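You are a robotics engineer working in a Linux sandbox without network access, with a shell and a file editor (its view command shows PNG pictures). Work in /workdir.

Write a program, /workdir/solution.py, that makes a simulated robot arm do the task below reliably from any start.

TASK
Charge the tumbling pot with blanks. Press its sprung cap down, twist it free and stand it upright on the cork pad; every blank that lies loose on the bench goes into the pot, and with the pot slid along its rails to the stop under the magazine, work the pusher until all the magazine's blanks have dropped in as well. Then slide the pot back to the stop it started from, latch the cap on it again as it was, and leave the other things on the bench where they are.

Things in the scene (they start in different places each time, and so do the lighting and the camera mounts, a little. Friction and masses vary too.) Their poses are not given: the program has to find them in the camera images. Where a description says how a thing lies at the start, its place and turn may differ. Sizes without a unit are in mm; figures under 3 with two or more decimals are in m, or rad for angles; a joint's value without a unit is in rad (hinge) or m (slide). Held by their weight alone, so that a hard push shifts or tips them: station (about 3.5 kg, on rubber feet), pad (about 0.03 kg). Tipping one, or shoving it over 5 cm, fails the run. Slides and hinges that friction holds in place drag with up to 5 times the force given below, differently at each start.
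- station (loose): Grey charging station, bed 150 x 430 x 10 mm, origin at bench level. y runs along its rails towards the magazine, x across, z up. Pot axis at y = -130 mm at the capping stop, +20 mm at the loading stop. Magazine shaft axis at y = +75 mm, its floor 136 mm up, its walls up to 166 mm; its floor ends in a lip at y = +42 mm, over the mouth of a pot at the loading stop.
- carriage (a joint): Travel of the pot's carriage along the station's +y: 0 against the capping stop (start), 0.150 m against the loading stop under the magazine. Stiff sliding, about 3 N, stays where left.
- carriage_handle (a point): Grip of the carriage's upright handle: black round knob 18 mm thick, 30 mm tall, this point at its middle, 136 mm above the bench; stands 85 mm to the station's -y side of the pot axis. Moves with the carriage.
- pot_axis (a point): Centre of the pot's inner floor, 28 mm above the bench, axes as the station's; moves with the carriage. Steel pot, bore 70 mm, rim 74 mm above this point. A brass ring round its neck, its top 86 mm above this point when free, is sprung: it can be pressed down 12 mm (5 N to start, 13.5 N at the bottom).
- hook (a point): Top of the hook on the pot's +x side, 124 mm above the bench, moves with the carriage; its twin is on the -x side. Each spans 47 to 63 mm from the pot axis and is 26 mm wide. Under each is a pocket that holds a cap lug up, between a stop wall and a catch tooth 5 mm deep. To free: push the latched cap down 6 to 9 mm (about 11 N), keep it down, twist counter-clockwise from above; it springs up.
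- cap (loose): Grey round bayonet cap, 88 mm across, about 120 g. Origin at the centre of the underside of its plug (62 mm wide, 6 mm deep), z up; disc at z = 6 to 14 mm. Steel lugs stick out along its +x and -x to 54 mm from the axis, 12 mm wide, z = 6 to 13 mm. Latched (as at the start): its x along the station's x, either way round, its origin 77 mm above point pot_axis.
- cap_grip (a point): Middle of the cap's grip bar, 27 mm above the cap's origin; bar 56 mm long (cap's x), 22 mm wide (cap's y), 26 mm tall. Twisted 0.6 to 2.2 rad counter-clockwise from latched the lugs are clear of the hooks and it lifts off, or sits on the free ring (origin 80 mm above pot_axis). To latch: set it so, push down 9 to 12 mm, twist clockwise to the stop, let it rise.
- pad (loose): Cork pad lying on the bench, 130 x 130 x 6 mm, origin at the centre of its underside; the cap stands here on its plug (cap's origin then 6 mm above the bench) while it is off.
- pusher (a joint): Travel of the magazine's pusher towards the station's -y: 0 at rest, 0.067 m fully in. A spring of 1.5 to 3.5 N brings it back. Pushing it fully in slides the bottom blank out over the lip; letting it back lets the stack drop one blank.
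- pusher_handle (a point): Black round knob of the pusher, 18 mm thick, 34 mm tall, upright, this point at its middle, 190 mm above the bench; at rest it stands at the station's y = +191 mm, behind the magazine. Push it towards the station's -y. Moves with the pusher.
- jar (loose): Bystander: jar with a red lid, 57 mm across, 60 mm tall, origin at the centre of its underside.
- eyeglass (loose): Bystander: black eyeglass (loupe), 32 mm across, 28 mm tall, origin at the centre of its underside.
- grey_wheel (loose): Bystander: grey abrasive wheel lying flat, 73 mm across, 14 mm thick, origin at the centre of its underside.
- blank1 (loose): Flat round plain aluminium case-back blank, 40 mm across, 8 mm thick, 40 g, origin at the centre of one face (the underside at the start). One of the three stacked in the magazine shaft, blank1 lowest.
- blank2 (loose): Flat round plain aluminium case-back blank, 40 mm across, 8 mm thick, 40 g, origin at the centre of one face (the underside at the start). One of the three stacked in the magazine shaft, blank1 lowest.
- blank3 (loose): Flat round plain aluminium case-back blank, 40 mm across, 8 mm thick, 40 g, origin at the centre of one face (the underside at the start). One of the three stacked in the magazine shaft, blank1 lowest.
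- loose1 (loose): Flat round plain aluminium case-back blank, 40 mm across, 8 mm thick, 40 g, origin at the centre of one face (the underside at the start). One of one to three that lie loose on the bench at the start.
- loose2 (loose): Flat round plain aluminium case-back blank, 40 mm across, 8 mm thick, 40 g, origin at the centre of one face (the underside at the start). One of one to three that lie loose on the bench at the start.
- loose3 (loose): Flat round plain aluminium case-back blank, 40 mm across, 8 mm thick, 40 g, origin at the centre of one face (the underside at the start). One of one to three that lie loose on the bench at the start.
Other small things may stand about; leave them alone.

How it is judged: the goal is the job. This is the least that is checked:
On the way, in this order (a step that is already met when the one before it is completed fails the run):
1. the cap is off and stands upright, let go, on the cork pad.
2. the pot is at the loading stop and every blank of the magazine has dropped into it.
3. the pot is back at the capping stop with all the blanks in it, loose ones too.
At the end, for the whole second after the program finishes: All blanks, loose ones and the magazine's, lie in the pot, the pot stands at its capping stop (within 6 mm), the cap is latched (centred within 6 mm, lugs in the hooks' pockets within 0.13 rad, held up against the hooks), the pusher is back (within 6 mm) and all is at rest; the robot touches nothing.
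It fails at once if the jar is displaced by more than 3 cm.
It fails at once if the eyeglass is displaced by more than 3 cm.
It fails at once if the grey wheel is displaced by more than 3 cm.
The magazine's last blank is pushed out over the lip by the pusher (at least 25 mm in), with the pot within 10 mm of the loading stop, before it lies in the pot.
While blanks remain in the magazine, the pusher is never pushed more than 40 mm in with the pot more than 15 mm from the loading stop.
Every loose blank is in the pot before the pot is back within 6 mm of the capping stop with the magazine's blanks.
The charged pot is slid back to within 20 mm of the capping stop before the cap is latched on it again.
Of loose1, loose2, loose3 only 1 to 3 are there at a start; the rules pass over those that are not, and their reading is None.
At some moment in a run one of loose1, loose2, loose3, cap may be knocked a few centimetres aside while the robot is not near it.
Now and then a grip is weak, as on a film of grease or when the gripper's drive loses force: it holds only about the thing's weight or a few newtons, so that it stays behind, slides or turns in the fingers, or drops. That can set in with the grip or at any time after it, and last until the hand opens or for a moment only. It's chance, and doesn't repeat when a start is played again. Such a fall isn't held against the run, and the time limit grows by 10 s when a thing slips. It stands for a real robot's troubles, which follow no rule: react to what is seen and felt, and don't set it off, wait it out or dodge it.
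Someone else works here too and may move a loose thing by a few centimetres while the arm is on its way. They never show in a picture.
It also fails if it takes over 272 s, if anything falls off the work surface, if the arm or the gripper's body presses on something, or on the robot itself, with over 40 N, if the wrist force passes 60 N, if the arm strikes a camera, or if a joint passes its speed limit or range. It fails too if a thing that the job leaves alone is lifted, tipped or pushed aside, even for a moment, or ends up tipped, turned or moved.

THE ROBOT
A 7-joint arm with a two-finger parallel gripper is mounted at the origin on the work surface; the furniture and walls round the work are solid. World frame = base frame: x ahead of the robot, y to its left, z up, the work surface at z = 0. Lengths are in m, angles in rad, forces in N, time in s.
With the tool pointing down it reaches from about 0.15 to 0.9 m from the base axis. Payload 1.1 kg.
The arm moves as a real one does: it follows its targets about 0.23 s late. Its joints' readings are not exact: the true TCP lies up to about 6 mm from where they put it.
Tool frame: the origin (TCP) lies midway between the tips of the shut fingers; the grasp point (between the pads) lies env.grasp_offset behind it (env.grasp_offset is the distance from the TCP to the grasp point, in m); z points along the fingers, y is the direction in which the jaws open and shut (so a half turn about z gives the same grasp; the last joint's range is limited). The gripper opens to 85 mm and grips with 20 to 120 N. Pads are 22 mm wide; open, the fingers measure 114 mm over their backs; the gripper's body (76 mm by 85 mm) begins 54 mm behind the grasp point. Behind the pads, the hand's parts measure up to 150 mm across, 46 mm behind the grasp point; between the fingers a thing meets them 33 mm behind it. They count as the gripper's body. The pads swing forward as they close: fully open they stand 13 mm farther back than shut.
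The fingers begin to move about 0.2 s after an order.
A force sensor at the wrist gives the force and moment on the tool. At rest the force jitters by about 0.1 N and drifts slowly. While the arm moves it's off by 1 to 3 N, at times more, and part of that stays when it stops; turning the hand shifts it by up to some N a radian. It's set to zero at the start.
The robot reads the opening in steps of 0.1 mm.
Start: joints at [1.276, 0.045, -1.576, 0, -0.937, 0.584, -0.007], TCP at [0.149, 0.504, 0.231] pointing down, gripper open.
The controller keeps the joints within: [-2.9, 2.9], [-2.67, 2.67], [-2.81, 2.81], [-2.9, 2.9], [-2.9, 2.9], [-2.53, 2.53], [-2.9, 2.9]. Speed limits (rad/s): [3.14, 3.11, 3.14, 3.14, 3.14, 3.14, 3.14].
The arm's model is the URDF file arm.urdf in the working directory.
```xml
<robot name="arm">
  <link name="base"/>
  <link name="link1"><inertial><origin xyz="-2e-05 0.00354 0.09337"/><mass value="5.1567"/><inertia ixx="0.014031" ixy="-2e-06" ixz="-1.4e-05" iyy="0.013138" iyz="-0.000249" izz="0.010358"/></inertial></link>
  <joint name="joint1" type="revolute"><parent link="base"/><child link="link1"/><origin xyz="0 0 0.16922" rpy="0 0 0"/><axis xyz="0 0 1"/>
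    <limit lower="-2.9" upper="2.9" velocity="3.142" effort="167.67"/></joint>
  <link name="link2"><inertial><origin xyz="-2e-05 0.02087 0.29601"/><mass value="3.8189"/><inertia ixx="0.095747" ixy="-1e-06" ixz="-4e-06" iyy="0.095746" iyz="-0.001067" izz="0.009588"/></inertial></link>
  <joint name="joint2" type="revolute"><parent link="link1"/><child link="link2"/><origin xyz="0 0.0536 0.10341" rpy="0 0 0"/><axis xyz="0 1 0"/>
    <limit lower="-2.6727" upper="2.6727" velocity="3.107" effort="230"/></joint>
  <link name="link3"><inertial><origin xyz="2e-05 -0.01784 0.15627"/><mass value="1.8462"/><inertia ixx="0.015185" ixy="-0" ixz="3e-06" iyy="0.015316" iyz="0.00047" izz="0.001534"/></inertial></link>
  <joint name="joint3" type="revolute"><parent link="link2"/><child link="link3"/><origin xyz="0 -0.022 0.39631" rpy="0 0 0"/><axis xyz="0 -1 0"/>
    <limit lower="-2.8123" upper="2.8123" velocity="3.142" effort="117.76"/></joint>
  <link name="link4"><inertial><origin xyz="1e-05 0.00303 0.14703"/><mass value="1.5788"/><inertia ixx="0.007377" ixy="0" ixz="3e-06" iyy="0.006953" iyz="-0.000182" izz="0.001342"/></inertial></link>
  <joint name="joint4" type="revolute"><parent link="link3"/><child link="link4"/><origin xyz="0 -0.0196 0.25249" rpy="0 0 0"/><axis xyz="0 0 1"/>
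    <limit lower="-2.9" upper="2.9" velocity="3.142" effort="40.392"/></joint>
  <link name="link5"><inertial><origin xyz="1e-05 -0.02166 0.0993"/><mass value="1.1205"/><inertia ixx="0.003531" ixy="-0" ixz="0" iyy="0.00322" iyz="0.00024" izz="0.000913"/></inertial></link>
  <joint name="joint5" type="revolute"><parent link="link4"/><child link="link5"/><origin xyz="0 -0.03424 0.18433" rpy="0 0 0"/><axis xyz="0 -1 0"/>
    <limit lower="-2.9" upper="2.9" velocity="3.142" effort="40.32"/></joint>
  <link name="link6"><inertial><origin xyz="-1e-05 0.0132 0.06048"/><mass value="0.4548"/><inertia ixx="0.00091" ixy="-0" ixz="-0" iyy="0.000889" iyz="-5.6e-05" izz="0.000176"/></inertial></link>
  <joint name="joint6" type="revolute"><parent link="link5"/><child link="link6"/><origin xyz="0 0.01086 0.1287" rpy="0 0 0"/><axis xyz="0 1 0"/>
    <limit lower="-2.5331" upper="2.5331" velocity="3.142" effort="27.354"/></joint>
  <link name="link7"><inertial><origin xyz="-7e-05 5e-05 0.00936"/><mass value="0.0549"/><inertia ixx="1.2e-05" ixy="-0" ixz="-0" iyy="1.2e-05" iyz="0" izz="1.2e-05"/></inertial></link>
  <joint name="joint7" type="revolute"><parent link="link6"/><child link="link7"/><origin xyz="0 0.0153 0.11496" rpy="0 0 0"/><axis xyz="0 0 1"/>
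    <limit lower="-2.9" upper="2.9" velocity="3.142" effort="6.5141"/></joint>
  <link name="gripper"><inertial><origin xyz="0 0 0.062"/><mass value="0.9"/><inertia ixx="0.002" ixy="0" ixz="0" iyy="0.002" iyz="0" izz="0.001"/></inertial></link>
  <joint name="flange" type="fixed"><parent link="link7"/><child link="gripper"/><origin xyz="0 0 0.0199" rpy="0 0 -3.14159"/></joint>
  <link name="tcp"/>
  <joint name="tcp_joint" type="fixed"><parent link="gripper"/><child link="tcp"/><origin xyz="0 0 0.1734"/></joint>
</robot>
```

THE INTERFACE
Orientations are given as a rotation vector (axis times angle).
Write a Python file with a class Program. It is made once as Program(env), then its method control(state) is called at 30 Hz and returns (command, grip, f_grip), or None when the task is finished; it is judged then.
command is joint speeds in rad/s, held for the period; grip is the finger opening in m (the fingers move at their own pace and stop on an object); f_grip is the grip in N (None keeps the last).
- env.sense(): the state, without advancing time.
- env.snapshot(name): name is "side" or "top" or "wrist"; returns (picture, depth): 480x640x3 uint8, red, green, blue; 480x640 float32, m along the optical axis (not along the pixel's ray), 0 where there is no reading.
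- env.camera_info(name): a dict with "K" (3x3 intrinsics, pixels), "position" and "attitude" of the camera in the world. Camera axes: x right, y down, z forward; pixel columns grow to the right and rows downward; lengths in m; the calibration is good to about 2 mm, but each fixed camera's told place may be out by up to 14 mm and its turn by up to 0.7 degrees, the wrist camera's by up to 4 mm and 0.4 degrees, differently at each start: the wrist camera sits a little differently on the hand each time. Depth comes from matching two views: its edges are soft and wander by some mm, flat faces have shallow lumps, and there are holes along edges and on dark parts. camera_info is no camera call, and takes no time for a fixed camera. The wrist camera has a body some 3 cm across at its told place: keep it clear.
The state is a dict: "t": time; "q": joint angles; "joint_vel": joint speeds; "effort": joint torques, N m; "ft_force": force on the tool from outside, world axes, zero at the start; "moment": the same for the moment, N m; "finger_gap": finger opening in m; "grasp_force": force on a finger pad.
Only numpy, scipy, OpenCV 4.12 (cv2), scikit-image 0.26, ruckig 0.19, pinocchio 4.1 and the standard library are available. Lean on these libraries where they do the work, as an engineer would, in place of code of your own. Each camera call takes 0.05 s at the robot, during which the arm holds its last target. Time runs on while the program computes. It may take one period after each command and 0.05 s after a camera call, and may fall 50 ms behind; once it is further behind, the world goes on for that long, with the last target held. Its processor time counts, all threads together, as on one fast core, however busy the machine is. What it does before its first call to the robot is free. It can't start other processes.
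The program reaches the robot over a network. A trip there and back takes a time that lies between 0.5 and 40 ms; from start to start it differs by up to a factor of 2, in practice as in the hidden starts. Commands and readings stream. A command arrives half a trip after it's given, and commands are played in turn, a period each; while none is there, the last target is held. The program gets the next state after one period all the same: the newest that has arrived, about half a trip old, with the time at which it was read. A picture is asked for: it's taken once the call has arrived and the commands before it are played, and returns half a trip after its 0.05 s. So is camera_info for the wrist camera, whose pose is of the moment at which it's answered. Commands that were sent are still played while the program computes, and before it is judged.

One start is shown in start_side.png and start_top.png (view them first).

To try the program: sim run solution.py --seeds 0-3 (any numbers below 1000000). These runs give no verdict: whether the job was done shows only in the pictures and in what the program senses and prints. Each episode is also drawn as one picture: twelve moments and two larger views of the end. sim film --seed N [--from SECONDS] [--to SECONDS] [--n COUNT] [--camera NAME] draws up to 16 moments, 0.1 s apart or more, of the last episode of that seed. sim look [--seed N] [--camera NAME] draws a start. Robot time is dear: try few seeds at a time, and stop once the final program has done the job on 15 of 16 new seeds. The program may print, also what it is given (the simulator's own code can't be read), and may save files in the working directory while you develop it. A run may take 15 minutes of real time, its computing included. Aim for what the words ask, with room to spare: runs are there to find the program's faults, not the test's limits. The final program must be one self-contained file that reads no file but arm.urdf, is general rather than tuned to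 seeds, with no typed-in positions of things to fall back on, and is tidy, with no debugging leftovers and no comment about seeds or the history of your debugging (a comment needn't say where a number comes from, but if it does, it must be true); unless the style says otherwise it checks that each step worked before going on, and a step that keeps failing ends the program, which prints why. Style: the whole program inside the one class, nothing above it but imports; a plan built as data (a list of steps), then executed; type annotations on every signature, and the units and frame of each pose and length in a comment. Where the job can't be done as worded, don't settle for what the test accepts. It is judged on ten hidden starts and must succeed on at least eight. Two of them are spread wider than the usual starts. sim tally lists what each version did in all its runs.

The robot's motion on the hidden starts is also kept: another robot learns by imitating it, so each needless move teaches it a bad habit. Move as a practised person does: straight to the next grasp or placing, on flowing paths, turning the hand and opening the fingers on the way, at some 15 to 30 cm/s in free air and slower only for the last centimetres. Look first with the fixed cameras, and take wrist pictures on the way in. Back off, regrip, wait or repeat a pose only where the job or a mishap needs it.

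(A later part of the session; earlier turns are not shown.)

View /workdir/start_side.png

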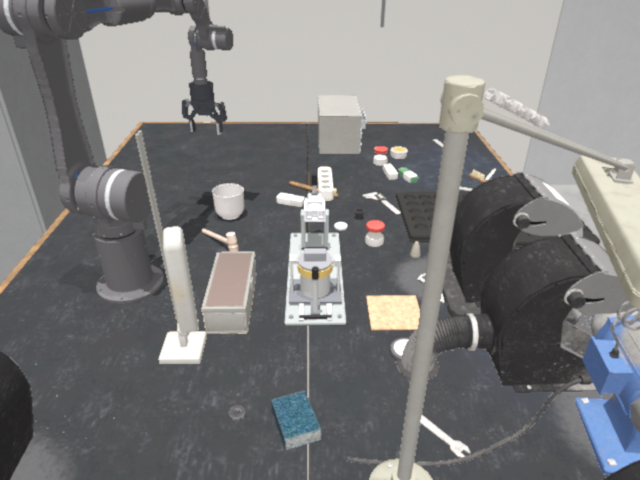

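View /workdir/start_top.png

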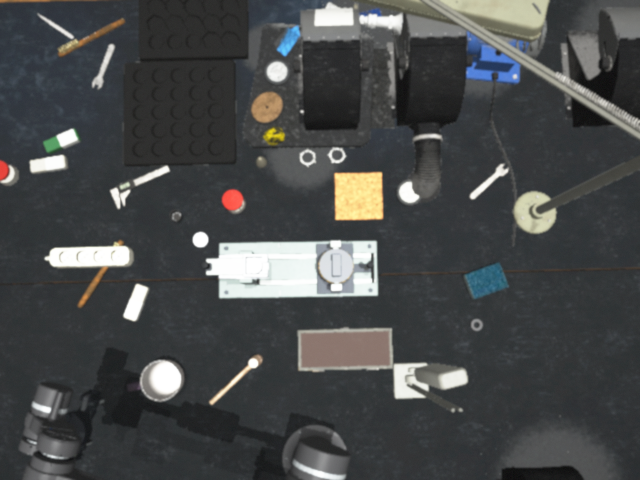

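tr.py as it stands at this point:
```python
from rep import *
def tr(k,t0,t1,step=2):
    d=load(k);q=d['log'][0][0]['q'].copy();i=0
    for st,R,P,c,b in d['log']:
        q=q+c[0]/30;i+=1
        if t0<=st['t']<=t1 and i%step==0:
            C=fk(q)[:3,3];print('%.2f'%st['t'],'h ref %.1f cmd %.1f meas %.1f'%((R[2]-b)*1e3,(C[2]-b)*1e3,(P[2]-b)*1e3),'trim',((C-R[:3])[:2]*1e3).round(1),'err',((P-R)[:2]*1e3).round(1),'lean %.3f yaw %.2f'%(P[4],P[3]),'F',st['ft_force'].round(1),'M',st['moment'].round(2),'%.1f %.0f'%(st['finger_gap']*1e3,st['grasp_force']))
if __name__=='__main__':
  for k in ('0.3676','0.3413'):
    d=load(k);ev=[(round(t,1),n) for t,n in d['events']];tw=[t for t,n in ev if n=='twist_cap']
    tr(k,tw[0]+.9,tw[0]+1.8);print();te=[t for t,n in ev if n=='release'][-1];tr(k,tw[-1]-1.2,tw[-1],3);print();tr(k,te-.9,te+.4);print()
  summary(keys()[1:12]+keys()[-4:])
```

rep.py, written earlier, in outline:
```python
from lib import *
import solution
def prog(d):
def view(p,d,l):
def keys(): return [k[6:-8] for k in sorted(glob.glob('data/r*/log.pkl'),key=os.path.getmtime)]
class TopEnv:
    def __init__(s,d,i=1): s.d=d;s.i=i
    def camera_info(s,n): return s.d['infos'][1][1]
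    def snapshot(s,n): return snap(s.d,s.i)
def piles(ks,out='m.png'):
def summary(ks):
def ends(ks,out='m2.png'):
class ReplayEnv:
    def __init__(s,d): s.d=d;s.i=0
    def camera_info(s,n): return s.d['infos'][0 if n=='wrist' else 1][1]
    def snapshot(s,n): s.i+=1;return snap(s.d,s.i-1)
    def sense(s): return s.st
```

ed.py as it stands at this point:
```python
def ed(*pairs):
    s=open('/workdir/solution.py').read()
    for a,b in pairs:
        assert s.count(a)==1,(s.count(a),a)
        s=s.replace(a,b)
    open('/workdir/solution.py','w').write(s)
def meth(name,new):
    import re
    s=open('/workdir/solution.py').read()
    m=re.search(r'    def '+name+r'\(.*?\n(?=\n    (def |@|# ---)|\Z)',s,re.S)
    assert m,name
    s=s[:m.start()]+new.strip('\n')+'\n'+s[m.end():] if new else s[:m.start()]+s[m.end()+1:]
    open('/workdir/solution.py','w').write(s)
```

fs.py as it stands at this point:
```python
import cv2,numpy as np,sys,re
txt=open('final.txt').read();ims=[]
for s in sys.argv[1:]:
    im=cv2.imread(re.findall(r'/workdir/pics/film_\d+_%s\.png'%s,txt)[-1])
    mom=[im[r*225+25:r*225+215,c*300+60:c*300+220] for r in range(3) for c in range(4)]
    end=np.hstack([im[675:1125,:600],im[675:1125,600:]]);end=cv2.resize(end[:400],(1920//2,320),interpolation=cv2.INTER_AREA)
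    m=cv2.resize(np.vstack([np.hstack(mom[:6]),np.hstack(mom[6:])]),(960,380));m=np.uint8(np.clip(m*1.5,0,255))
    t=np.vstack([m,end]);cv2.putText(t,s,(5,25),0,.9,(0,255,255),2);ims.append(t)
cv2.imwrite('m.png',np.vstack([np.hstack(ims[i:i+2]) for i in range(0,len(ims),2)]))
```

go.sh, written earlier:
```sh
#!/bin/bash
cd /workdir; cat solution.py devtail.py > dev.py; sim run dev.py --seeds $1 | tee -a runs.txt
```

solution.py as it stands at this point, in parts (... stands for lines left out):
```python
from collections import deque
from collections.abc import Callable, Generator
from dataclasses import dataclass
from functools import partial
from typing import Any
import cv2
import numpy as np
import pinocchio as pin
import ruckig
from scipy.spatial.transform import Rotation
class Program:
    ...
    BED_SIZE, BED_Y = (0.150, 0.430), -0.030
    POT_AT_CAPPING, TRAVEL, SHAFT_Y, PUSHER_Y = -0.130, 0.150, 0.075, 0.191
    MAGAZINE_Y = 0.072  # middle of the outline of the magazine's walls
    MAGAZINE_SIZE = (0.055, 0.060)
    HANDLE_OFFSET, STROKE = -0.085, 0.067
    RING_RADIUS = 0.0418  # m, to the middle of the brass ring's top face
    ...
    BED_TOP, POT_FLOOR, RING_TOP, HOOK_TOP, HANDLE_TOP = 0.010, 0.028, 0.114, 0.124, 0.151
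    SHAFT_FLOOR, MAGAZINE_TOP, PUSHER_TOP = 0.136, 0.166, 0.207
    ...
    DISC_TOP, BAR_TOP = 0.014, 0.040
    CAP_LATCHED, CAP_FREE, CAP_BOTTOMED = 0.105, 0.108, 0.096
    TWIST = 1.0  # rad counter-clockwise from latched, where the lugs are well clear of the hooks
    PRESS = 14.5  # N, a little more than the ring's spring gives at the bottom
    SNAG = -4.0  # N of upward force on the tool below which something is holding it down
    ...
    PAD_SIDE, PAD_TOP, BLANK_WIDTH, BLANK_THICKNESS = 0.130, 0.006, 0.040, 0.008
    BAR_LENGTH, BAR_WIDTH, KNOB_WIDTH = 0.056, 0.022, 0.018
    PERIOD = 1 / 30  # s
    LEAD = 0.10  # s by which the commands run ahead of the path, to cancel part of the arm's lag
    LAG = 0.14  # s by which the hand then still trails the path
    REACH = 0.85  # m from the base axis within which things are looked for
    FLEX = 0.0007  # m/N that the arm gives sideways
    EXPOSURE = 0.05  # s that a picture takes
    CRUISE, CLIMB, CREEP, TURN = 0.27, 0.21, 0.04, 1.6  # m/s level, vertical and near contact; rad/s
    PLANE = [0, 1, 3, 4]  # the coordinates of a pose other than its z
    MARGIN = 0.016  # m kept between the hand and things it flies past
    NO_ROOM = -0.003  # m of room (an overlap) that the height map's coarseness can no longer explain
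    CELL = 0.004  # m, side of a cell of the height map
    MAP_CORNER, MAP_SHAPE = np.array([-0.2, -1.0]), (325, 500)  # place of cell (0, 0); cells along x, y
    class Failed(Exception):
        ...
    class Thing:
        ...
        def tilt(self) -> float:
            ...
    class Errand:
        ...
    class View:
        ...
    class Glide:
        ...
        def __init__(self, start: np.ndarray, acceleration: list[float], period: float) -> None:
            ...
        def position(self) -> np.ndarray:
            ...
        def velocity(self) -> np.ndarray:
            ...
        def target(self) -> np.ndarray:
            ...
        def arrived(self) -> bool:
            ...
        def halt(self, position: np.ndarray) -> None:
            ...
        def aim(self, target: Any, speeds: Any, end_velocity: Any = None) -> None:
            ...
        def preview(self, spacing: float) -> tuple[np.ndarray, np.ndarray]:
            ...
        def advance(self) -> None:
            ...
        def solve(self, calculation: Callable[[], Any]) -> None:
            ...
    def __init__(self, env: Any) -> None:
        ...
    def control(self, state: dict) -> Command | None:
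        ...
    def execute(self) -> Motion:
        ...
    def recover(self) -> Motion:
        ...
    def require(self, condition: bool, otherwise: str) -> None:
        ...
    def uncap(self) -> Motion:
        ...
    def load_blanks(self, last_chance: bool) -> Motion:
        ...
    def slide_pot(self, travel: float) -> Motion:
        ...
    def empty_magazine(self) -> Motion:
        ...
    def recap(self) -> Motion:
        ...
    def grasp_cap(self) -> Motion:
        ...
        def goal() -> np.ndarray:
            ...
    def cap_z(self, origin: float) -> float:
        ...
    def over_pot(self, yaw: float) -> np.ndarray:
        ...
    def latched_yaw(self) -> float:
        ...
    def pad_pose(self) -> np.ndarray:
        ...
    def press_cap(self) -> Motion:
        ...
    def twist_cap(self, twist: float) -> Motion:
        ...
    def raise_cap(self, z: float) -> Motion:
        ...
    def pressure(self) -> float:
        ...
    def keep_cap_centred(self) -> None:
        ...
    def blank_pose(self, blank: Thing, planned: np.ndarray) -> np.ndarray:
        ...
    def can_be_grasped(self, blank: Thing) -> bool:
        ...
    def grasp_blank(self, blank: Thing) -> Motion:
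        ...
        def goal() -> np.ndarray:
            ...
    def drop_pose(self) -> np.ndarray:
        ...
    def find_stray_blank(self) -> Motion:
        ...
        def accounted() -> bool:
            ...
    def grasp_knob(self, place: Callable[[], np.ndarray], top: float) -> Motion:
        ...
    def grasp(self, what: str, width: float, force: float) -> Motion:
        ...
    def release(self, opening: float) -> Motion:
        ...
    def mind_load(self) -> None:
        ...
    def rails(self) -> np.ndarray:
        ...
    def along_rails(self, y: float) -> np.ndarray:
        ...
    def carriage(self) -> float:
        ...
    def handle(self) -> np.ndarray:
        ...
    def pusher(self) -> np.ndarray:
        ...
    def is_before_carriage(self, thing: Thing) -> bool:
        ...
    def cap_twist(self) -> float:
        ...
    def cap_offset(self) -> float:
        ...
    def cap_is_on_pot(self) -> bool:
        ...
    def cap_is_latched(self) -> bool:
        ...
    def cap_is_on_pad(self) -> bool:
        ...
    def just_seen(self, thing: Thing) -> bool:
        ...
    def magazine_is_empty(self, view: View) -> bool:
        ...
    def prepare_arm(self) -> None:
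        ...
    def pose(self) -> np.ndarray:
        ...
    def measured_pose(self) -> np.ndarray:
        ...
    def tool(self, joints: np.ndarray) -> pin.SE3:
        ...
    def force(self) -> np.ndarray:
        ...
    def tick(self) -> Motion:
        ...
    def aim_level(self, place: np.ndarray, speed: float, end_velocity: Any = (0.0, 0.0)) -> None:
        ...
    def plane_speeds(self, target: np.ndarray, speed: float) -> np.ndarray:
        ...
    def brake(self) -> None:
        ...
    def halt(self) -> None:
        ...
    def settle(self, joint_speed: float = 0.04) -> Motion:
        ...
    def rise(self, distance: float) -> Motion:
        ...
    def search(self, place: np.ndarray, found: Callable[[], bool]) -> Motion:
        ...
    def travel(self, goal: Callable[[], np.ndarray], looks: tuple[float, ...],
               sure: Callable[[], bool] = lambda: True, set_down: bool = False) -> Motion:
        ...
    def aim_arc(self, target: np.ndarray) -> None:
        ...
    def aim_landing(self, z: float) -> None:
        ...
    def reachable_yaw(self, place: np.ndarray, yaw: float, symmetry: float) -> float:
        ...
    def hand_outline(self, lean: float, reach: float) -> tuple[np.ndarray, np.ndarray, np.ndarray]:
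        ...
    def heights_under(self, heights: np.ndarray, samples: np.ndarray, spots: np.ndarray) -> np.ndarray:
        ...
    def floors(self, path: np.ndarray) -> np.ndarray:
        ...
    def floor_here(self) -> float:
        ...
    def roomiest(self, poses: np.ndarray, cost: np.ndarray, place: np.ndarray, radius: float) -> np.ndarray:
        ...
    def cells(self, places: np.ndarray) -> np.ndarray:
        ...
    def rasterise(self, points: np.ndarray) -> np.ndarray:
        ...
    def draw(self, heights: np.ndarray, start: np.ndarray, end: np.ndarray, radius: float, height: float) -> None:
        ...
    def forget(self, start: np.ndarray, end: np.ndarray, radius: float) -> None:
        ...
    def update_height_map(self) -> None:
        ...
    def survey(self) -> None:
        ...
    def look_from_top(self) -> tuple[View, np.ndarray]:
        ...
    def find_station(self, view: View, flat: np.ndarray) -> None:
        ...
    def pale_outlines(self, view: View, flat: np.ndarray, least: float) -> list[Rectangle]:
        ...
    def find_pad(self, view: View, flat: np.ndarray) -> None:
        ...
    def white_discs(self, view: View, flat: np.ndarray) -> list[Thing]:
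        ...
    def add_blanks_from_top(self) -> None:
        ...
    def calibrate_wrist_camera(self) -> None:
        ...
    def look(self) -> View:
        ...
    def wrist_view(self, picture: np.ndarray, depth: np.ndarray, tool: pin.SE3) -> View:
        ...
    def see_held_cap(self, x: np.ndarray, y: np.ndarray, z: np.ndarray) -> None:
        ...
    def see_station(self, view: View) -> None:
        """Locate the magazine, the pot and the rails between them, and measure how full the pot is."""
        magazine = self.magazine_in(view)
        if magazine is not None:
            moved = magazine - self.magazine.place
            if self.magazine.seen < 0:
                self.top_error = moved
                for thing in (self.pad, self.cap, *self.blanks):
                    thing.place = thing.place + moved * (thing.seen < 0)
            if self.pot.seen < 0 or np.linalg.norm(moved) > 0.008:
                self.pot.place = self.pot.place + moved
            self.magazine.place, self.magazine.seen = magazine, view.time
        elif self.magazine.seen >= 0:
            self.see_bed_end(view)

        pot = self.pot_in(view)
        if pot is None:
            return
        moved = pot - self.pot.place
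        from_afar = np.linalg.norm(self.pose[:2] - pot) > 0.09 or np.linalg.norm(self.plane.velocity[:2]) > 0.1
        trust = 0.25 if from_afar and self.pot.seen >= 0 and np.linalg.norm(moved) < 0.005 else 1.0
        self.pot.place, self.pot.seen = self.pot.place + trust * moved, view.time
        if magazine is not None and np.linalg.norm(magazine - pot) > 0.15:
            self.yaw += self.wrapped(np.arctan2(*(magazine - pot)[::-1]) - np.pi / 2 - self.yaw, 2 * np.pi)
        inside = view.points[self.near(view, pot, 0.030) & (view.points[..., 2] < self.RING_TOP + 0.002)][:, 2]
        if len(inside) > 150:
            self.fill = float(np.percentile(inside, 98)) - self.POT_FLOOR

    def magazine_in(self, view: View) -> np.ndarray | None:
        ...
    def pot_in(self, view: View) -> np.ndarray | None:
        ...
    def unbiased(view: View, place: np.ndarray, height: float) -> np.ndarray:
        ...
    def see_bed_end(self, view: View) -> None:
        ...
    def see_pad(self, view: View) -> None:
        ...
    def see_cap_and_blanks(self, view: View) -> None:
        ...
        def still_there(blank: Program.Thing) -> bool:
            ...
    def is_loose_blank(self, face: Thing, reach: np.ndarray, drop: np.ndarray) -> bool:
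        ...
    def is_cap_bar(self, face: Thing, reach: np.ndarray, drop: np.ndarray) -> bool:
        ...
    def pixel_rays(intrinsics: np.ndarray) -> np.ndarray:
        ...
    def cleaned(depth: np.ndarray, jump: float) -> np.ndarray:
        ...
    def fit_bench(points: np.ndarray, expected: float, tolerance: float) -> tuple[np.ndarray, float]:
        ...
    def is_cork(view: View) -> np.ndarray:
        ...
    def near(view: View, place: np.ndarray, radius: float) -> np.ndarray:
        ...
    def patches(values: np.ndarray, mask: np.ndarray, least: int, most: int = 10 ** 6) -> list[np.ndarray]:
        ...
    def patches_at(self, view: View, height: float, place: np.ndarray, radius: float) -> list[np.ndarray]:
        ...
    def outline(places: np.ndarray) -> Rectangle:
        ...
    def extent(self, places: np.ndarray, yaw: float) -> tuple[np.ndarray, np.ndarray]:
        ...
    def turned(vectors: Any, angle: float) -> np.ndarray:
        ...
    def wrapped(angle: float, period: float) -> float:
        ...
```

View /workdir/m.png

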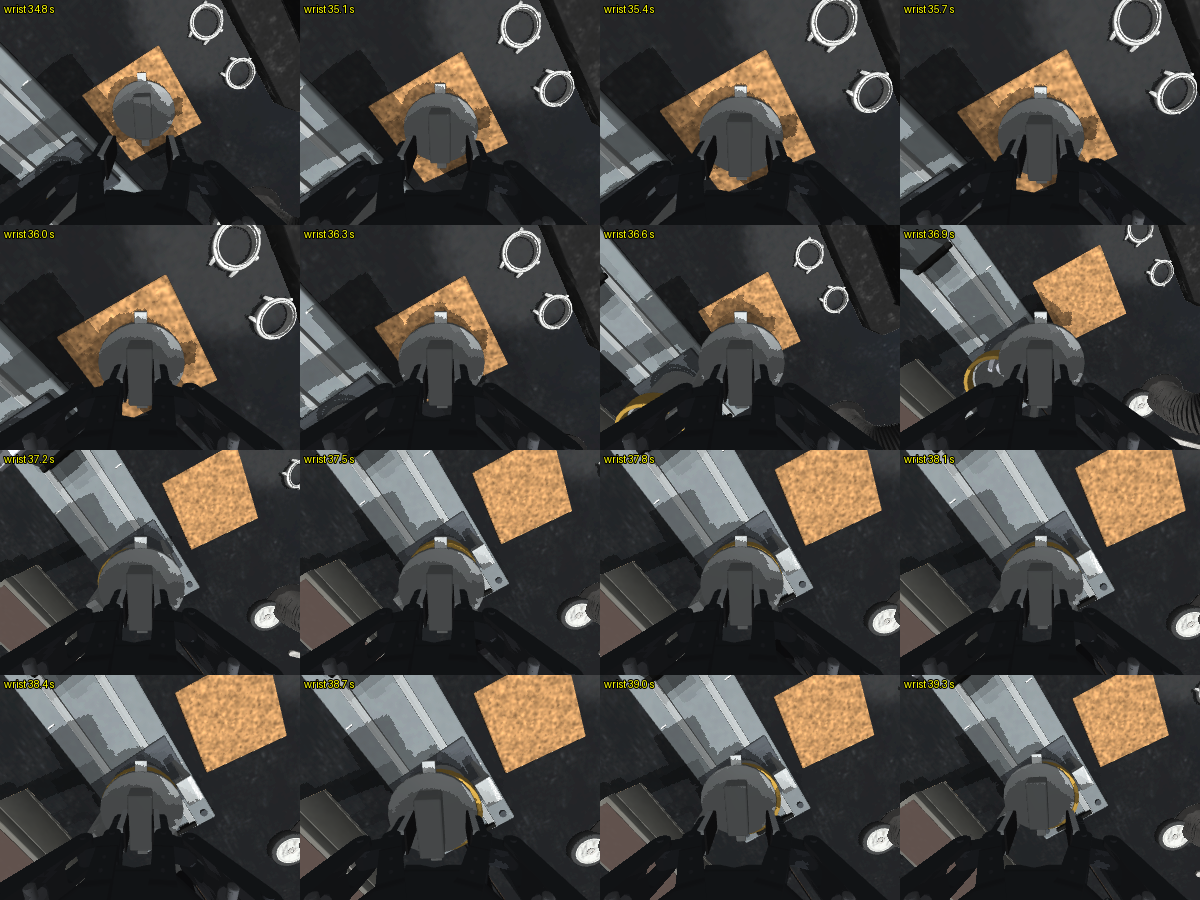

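```bash
cd /workdir && ./go.sh 305 | grep -v picture; python3 -c "
from tr import *
k=keys()[-1];d=load(k);looks(d,28,60);t=[a for a,n in d['events'] if n=='press_cap'][1];tr(k,t-.9,t+.9,3)
print([(round(l['t'],1),round(l['hang'],4)) for l in d['looks'] if l['held']=='cap'])
for k in keys()[1:]:
    d=load(k);L=d['looks'];te=[t for t,n in d['events'] if 'STEP latch' in n]
    if not te: continue
    ref=L[-1]['things']['pot']['place'];p=prog(d);o=[]
    for l in L[:-1]:
        if l['t']>=te[0]-.01 and l['things']['pot']['seen']==l['t']:
            p.pot=p.Thing(ref,.114);r=p.pot_in(view(p,d,l));o.append((l['held'] or '-')+str(((r-ref)*1e3).round(1)) if r is not None else '?')
    print(k[:6],*o)
"
```

```text
seed 305: ran (43.72 s, 0.07 s of it while the program computed)
  peaks (forces smoothed over 0.04 s; joint_speed as a share of its limit): {'wrist_N': 23.24, 'joint_speed': 0.43}; upsets: ['pad was moved 32 mm at 3.1 s', 'loose3 knocked at 20.2 s']
  printed:
    key 0.3436_-0.0109
    mount [ 0.0764  0.0086 -0.1427] blanks 1
    Done: the pot is charged and capped.
1 run
 28.7 #20 knob [0.506 0.259 0.179] fill 0.009 bench -0.0053 yaw 0.0070 car 0.1511 nb 0 cpu 0.041 mag[0.5041 0.1392] pot[0.5056 0.0878] pad[ 0.6754 -0.0399]
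 30.6 #22 None [0.507 0.018 0.202] fill 0.039 bench -0.0054 yaw 0.0070 car 0.1493 nb 0 cpu 0.048 mag[0.5067 0.1396] pot[0.5075 0.0865] pad[ 0.6752 -0.0422]
 33.8 #23 None [ 0.511 -0.149  0.135] fill 0.040 bench -0.0053 yaw 0.0070 car 0.0010 nb 0 cpu 0.047 pot[ 0.5092 -0.0633] pad[ 0.6752 -0.0426]
 34.6 #24 None [ 0.611 -0.087  0.156] fill 0.040 bench -0.0054 yaw 0.0070 car 0.0007 nb 0 cpu 0.048 pot[ 0.5093 -0.0633] cap[ 0.6789 -0.0433]h0.0460 y1.01 t0.01 pad[ 0.6776 -0.0428]
 35.0 #25 None [ 0.673 -0.048  0.085] fill 0.040 bench -0.0054 yaw 0.0070 car 0.0007 nb 0 cpu 0.033 cap[ 0.6781 -0.0434]h0.0459 y1.01 t0.01 pad[ 0.6776 -0.0428]
 37.0 #26 cap [ 0.634 -0.049  0.153] fill 0.040 bench -0.0057 yaw 0.0070 car 0.0008 nb 0 cpu 0.056 pot[ 0.5092 -0.0632] pad[ 0.6776 -0.0428]
 42.1 #27 None [ 0.511 -0.064  0.171] fill 0.040 bench -0.0050 yaw 0.0070 car 0.0013 nb 0 cpu 0.053 pot[ 0.5085 -0.0629] cap[ 0.5086 -0.0629]h0.1451 y3.12 t0.01 pad[ 0.6776 -0.0428]
37.17 h ref 157.7 cmd 157.7 meas 163.5 trim [-25.4  -1.9] err [35.   2.7] lean -0.002 yaw 1.01 F [ 1.  -0.1 -2.9] M [ 0.   -0.01 -0.  ] 21.5 31
37.27 h ref 157.7 cmd 157.7 meas 163.4 trim [-18.9  -1.9] err [35.6  2.8] lean -0.002 yaw 1.01 F [ 0.1 -0.7 -1.4] M [0.   0.   0.02] 21.5 31
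37.38 h ref 157.7 cmd 157.7 meas 163.4 trim [-10.9  -1.9] err [28.1  3. ] lean -0.002 yaw 1.01 F [-0.1  0.3 -1.2] M [0.01 0.06 0.  ] 21.5 31
37.48 h ref 157.4 cmd 156.0 meas 163.6 trim [-3.3 -1.9] err [17.5  3.1] lean -0.002 yaw 1.01 F [-1.3 -0.4 -1.1] M [-0.    0.07 -0.01] 21.5 31
37.58 h ref 153.1 cmd 145.8 meas 163.1 trim [-0. -0.] err [8.5 2.1] lean -0.002 yaw 1.01 F [-0.6  0.4 -0.5] M [-0.    0.06  0.01] 21.5 31
37.67 h ref 144.7 cmd 136.2 meas 159.0 trim [-0.  0.] err [3.8 0.6] lean -0.002 yaw 1.01 F [-0.3 -0.6  0.2] M [-0.02 -0.02 -0.01] 21.5 31
37.77 h ref 138.0 cmd 133.4 meas 152.3 trim [-0.  0.] err [1.7 0.2] lean -0.001 yaw 1.01 F [-0.5 -0.2 -1. ] M [-0.01  0.02  0.  ] 21.5 31
37.88 h ref 133.9 cmd 129.9 meas 144.4 trim [-0.  0.] err [1.1 0. ] lean -0.001 yaw 1.01 F [-0.1  0.2 -0.6] M [-0.02 -0.01  0.  ] 21.5 31
37.98 h ref 130.0 cmd 126.4 meas 138.0 trim [-0.  0.] err [ 0.5 -0. ] lean -0.000 yaw 1.01 F [-0.1  0.1 -0.4] M [ 0.01  0.01 -0.  ] 21.5 31
38.08 h ref 127.9 cmd 126.8 meas 133.3 trim [-0.  0.] err [ 0.6 -0.1] lean -0.000 yaw 1.01 F [-0.1  1.1 -1.3] M [-0.   -0.01  0.02] 21.5 31
38.17 h ref 125.9 cmd 122.6 meas 130.0 trim [-0.1  0. ] err [ 0.4 -0.1] lean -0.000 yaw 1.01 F [-0.4  0.1 -1.7] M [-0.   -0.01  0.01] 21.5 31
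38.27 h ref 122.4 cmd 118.9 meas 127.9 trim [-0.2  0.1] err [ 0.6 -0.2] lean -0.000 yaw 1.01 F [-0.1  0.4 -1.4] M [-0.   -0.01  0.  ] 21.5 31
38.38 h ref 118.9 cmd 115.4 meas 125.3 trim [-0.4  0.1] err [ 0.8 -0.2] lean -0.001 yaw 1.01 F [-1.   0.5  3.7] M [0.09 0.15 0.01] 21.5 31
38.48 h ref 115.4 cmd 111.9 meas 122.1 trim [-0.6  0.1] err [ 0.8 -0.2] lean -0.001 yaw 1.01 F [-1.1  0.8  5.5] M [0.03 0.16 0.01] 21.5 31
38.58 h ref 112.6 cmd 111.2 meas 118.7 trim [-0.7  0.2] err [ 0.8 -0.2] lean -0.001 yaw 1.01 F [-1.7  0.6  7.4] M [ 0.05  0.2  -0.  ] 21.5 31
38.67 h ref 112.5 cmd 112.7 meas 115.8 trim [-0.9  0.2] err [ 0.7 -0.2] lean -0.001 yaw 1.01 F [-1.7  0.7  8.7] M [ 0.06  0.21 -0.01] 21.6 31
38.77 h ref 112.0 cmd 111.2 meas 114.8 trim [-1.   0.3] err [ 0.7 -0.2] lean -0.001 yaw 1.01 F [-1.1  0.9 10. ] M [ 0.07  0.23 -0.  ] 21.6 31
38.88 h ref 111.2 cmd 110.4 meas 114.4 trim [-1.2  0.3] err [ 0.7 -0.2] lean -0.001 yaw 1.01 F [-1.7  1.1 10.3] M [0.1  0.28 0.02] 21.6 31
[(8.0, 0.0016), (8.3, 0.0016), (37.0, 0.0041)]
0.3571 -[-0.6 -0.1] -[-1.5 -0.6]
0.3669 -[ 0.3 -0.3] -[ 1.2 -0.9] cap[ 1.1 -0.9]
0.3431 -[ 0.1 -0.6] -[-1.7  0.3] cap[-1.1 -0.4]
0.3446 -[ 1.2 -0.4] -[1.2 1. ] cap[ 2.5 -0.8]
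0.3739 -[ 0.6 -0.5] -[1.  0.3]
0.3433 -[0.7 0. ] -[-0.7  0.8]
0.3503 -[ 1.2 -0.6] -[ 1.  -0.1]
0.3443 -[ 0.7 -0. ] -[ 0.5 -0.7] -[ 1.3 -0.6] cap[ 1.8 -1.2]
0.3472 -[1.3 0.1] -[-0.  0.]
0.3373 -[ 0.9 -0.1] -[1.1 0. ]
0.3676 -[ 0.5 -0.2]
0.3714 -[0.7 0.1] -[0.6 0.2]
0.3253 -[ 0.6 -0.5] -[-0.8 -0.9]
0.3769 -[0.5 0.4] -[0.7 0.4]
0.3536 -[ 1.  -0.7] -[ 0.8 -0.3] -[ 0.4 -1.9] -[ 0.2 -0. ] -[-0.5  0.9]
0.3397 -[ 1.4 -0. ] -[ 1.5 -0.4]
0.3476 -[ 0.3 -0.8] -[0.2 0.1]
0.3598 -[1.  0.1] -[1.7 0.6]
0.3631 -[ 0.6 -0.4] -[ 1.7 -1. ] cap[ 1.7 -2.2]
0.3413 -[ 1.3 -0.2] -[ 1.7 -1.1] cap[ 1.8 -0.4]
0.3722 -[ 0.9 -0. ] -[-0.3  0.6]
0.3645 -[0.6 0.2] -[0.2 0.6] cap[ 0.  -0.1]
0.3385 -[ 1.2 -0.1] -[ 1.5 -0.9]
0.3381 -[0.4 0.2]
0.3436 -[ 0.6 -0.4] -[ 1.1 -0.3] cap[ 0.6 -0. ]
```

```bash
cd /workdir && cat > ot.py <<'E'
from rep import *
R=[]
for k in keys()[1:]:
    d=load(k);L=d['looks'];p=prog(d);T=np.array([x[0]['t'] for x in d['log']]);P=np.array([x[2][:3] for x in d['log']])
    ts=[t for t,n in d['events'] if 'STEP slide the pot to' in n];tl=[t for t,n in d['events'] if 'STEP latch' in n]
    if not ts: continue
    for a,b in [(0,ts[0]+1.5)]+([(tl[0]-.01,999)] if tl else []):
        S=[]
        for l in L:
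            if a<=l['t']<=b and l['things']['pot']['seen']==l['t']:
                p.pot=p.Thing(l['things']['pot']['place'],.114);r=p.pot_in(view(p,d,l))
                i=np.searchsorted(T,l['t'])-1;v=(P[i]-P[i-2])/(T[i]-T[i-2])
                if r is not None: S.append((l,r,v))
        if len(S)<3: continue
        ref=np.median([r for _,r,_ in S],axis=0)
        R+=[(np.linalg.norm(r-ref)*1e3,k[:6],round(l['t'],1),l['i'],l['held'],((r-ref)*1e3).round(1),v.round(2)) for l,r,v in S]
R.sort(key=lambda r:-r[0]);print(len(R),np.percentile([r[0] for r in R],[50,90,99]))
for r in R[:10]: print(r[1:])
# sensitivity to the cap hiding part of the pot: slide a mask over a held-cap view
d=load(keys()[-1]);p=prog(d);l=[l for l in d['looks'] if l['held']=='cap'][-1];v=view(p,d,l);ref=l['things']['pot']['place'];p.pot=p.Thing(ref,.114);E=[]
for ang in np.arange(0,6.28,.2):
    for off in np.arange(-.045,.045,.003):
        Q=v.points.copy();Q[(Q[...,:2]-ref)@[np.cos(ang),np.sin(ang)]>off]=np.nan
        r=p.pot_in(p.View(Q,v.hsv,v.level,0,v.camera))
        if r is not None: E.append(np.linalg.norm(r-ref)*1e3)
print(len(E),np.max(E))
E
python3 ot.py; sim film --seed 305 --from 36.4 --to 38.7 --n 16 --camera wrist | grep -o '/workdir[^ ]*png' | xargs -I{} cp {} m2.png; python3 -c "
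import cv2,numpy as np
a=cv2.imread('m.png');b=cv2.imread('m2.png')
g=lambda im,i:cv2.resize(im[i//4*225+50:i//4*225+200,i%4*300+60:i%4*300+230],None,fx=2.2,fy=2.2,interpolation=cv2.INTER_CUBIC)
cv2.imwrite('m3.png',np.uint8(np.clip(1.6*np.vstack([np.hstack([g(a,i) for i in (7,9,10,11,12)]),np.hstack([g(b,i) for i in (3,8,10,12,14)])]),0,255)))"
```

View /workdir/m3.png

```text
306 [0.6828 1.8494 2.9293]
('0.3598', 27.1, 27, 'blank', array([-1.8,  3.2]), array([-0.45,  0.18,  0.33]))
('0.3598', 24.9, 25, None, array([-1.8,  3.1]), array([ 0.45, -0.15, -0.35]))
('0.3571', 13.5, 13, 'blank', array([ 2.6, -1.5]), array([-0.21,  0.44,  0.18]))
('0.3722', 14.7, 13, 'blank', array([2.9, 0.5]), array([-0.17,  0.49,  0.18]))
('0.3676', 2.9, 4, None, array([-1.8,  2.2]), array([ 0.24, -0.44, -0.02]))
('0.3536', 42.7, 37, None, array([-2.6,  0.8]), array([ 0.02,  0.02, -0.07]))
('0.3413', 7.9, 6, 'cap', array([ 2.7, -0.3]), array([ 0.14, -0.52, -0.02]))
('0.3598', 17.8, 17, 'blank', array([-2.6, -0.6]), array([-0.31, -0.38,  0.34]))
('0.3571', 2.9, 4, None, array([-1.1,  2.2]), array([ 0.24, -0.44, -0.03]))
('0.3373', 13.7, 13, 'blank', array([1.5, 2. ]), array([-0.05,  0.43,  0.26]))
217 1.4963632757813585
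```

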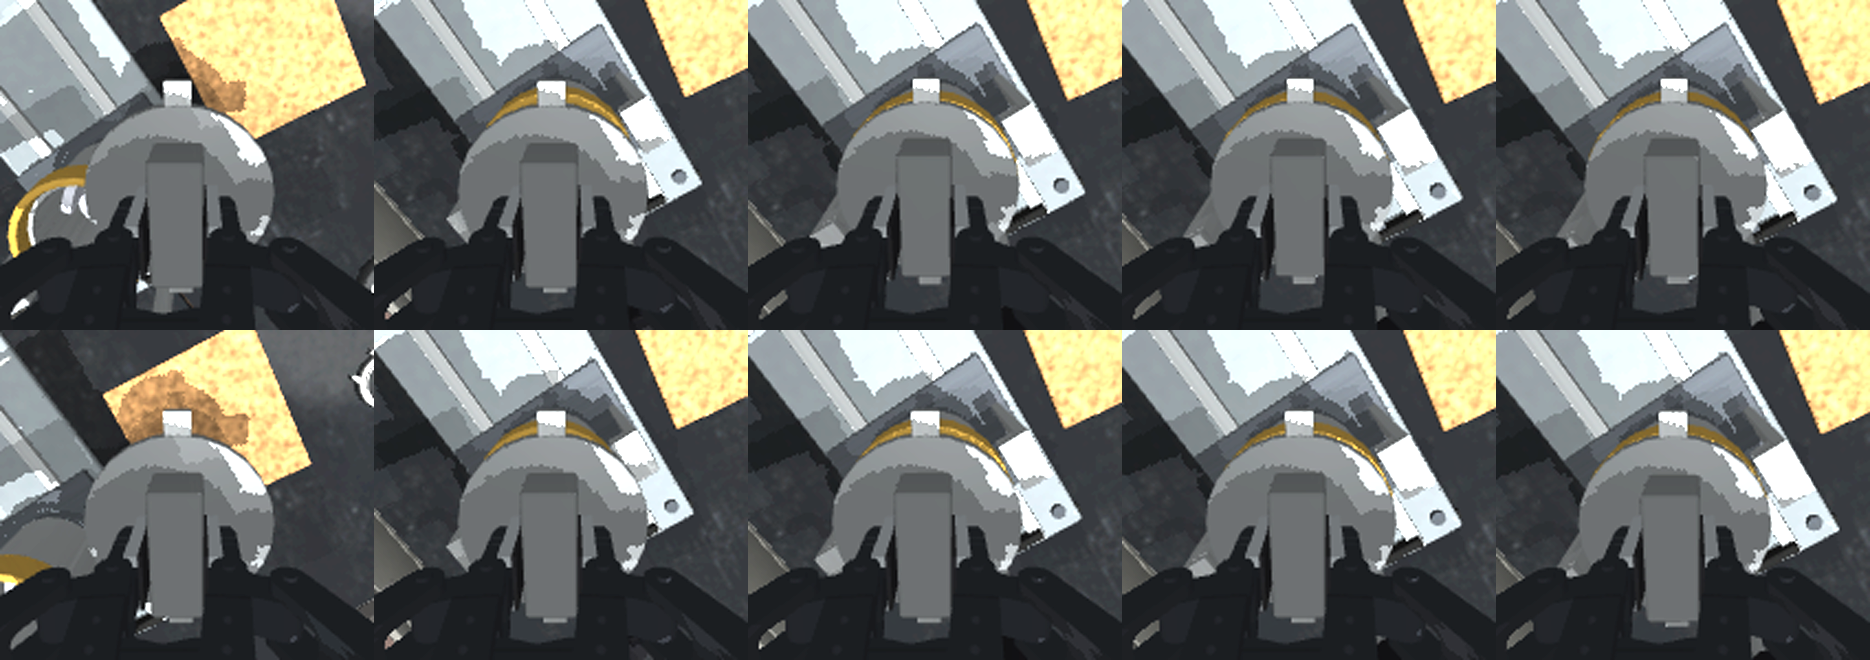

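```bash
cd /workdir && cat > e21.py <<'E'
from ed import *
ed(('''        from_afar = np.linalg.norm(self.pose[:2] - pot) > 0.09 or np.linalg.norm(self.plane.velocity[:2]) > 0.1
        trust = 0.25 if from_afar and self.pot.seen >= 0 and np.linalg.norm(moved) < 0.005 else 1.0
        self.pot.place, self.pot.seen = self.pot.place + trust * moved, view.time
''','''        in_flight, from_afar = np.linalg.norm(self.plane.velocity[:2]) > 0.1, np.linalg.norm(self.pose[:2] - pot) > 0.09
        doubt = max(0.012 * in_flight, 0.005 * from_afar)  # m of shift that may be the picture's own error
        if self.pot.seen >= 0 and np.linalg.norm(moved) < doubt:
            moved = np.clip(0.25 * moved, -0.0007, 0.0007)
        self.pot.place, self.pot.seen = self.pot.place + moved, view.time
'''))
E
python3 e21.py && python3 -m pyflakes solution.py; awk 'length>120' solution.py; md5sum solution.py; sim run solution.py --seeds 308-311 | tee -a final.txt | grep -v picture; python3 fs.py 308 309 310 311
```

View /workdir/m.png

```text
1a09ad15976e937e7b2cb57a53a6be52  solution.py
seed 308: ran (50.48 s, 0.13 s of it while the program computed)
  peaks (forces smoothed over 0.04 s; joint_speed as a share of its limit): {'wrist_N': 23.6, 'joint_speed': 0.49}; upsets: ['pad was moved 21 mm at 7.5 s']
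  printed:
    Done: the pot is charged and capped.
seed 309: ran (46.57 s, 0.07 s of it while the program computed)
  peaks (forces smoothed over 0.04 s; joint_speed as a share of its limit): {'wrist_N': 30.18, 'joint_speed': 0.42}; upsets: ['loose2 knocked at 37.6 s']
  printed:
    Done: the pot is charged and capped.
seed 310: ran (46.1 s, 0.07 s of it while the program computed)
  peaks (forces smoothed over 0.04 s; joint_speed as a share of its limit): {'wrist_N': 21.95, 'joint_speed': 0.43}
  printed:
    Done: the pot is charged and capped.
seed 311: ran (45.83 s, 0.07 s of it while the program computed)
  peaks (forces smoothed over 0.04 s; joint_speed as a share of its limit): {'wrist_N': 25.79, 'joint_speed': 0.42}; upsets: ['loose3 knocked at 36.2 s']
  printed:
    Done: the pot is charged and capped.
4 run
```

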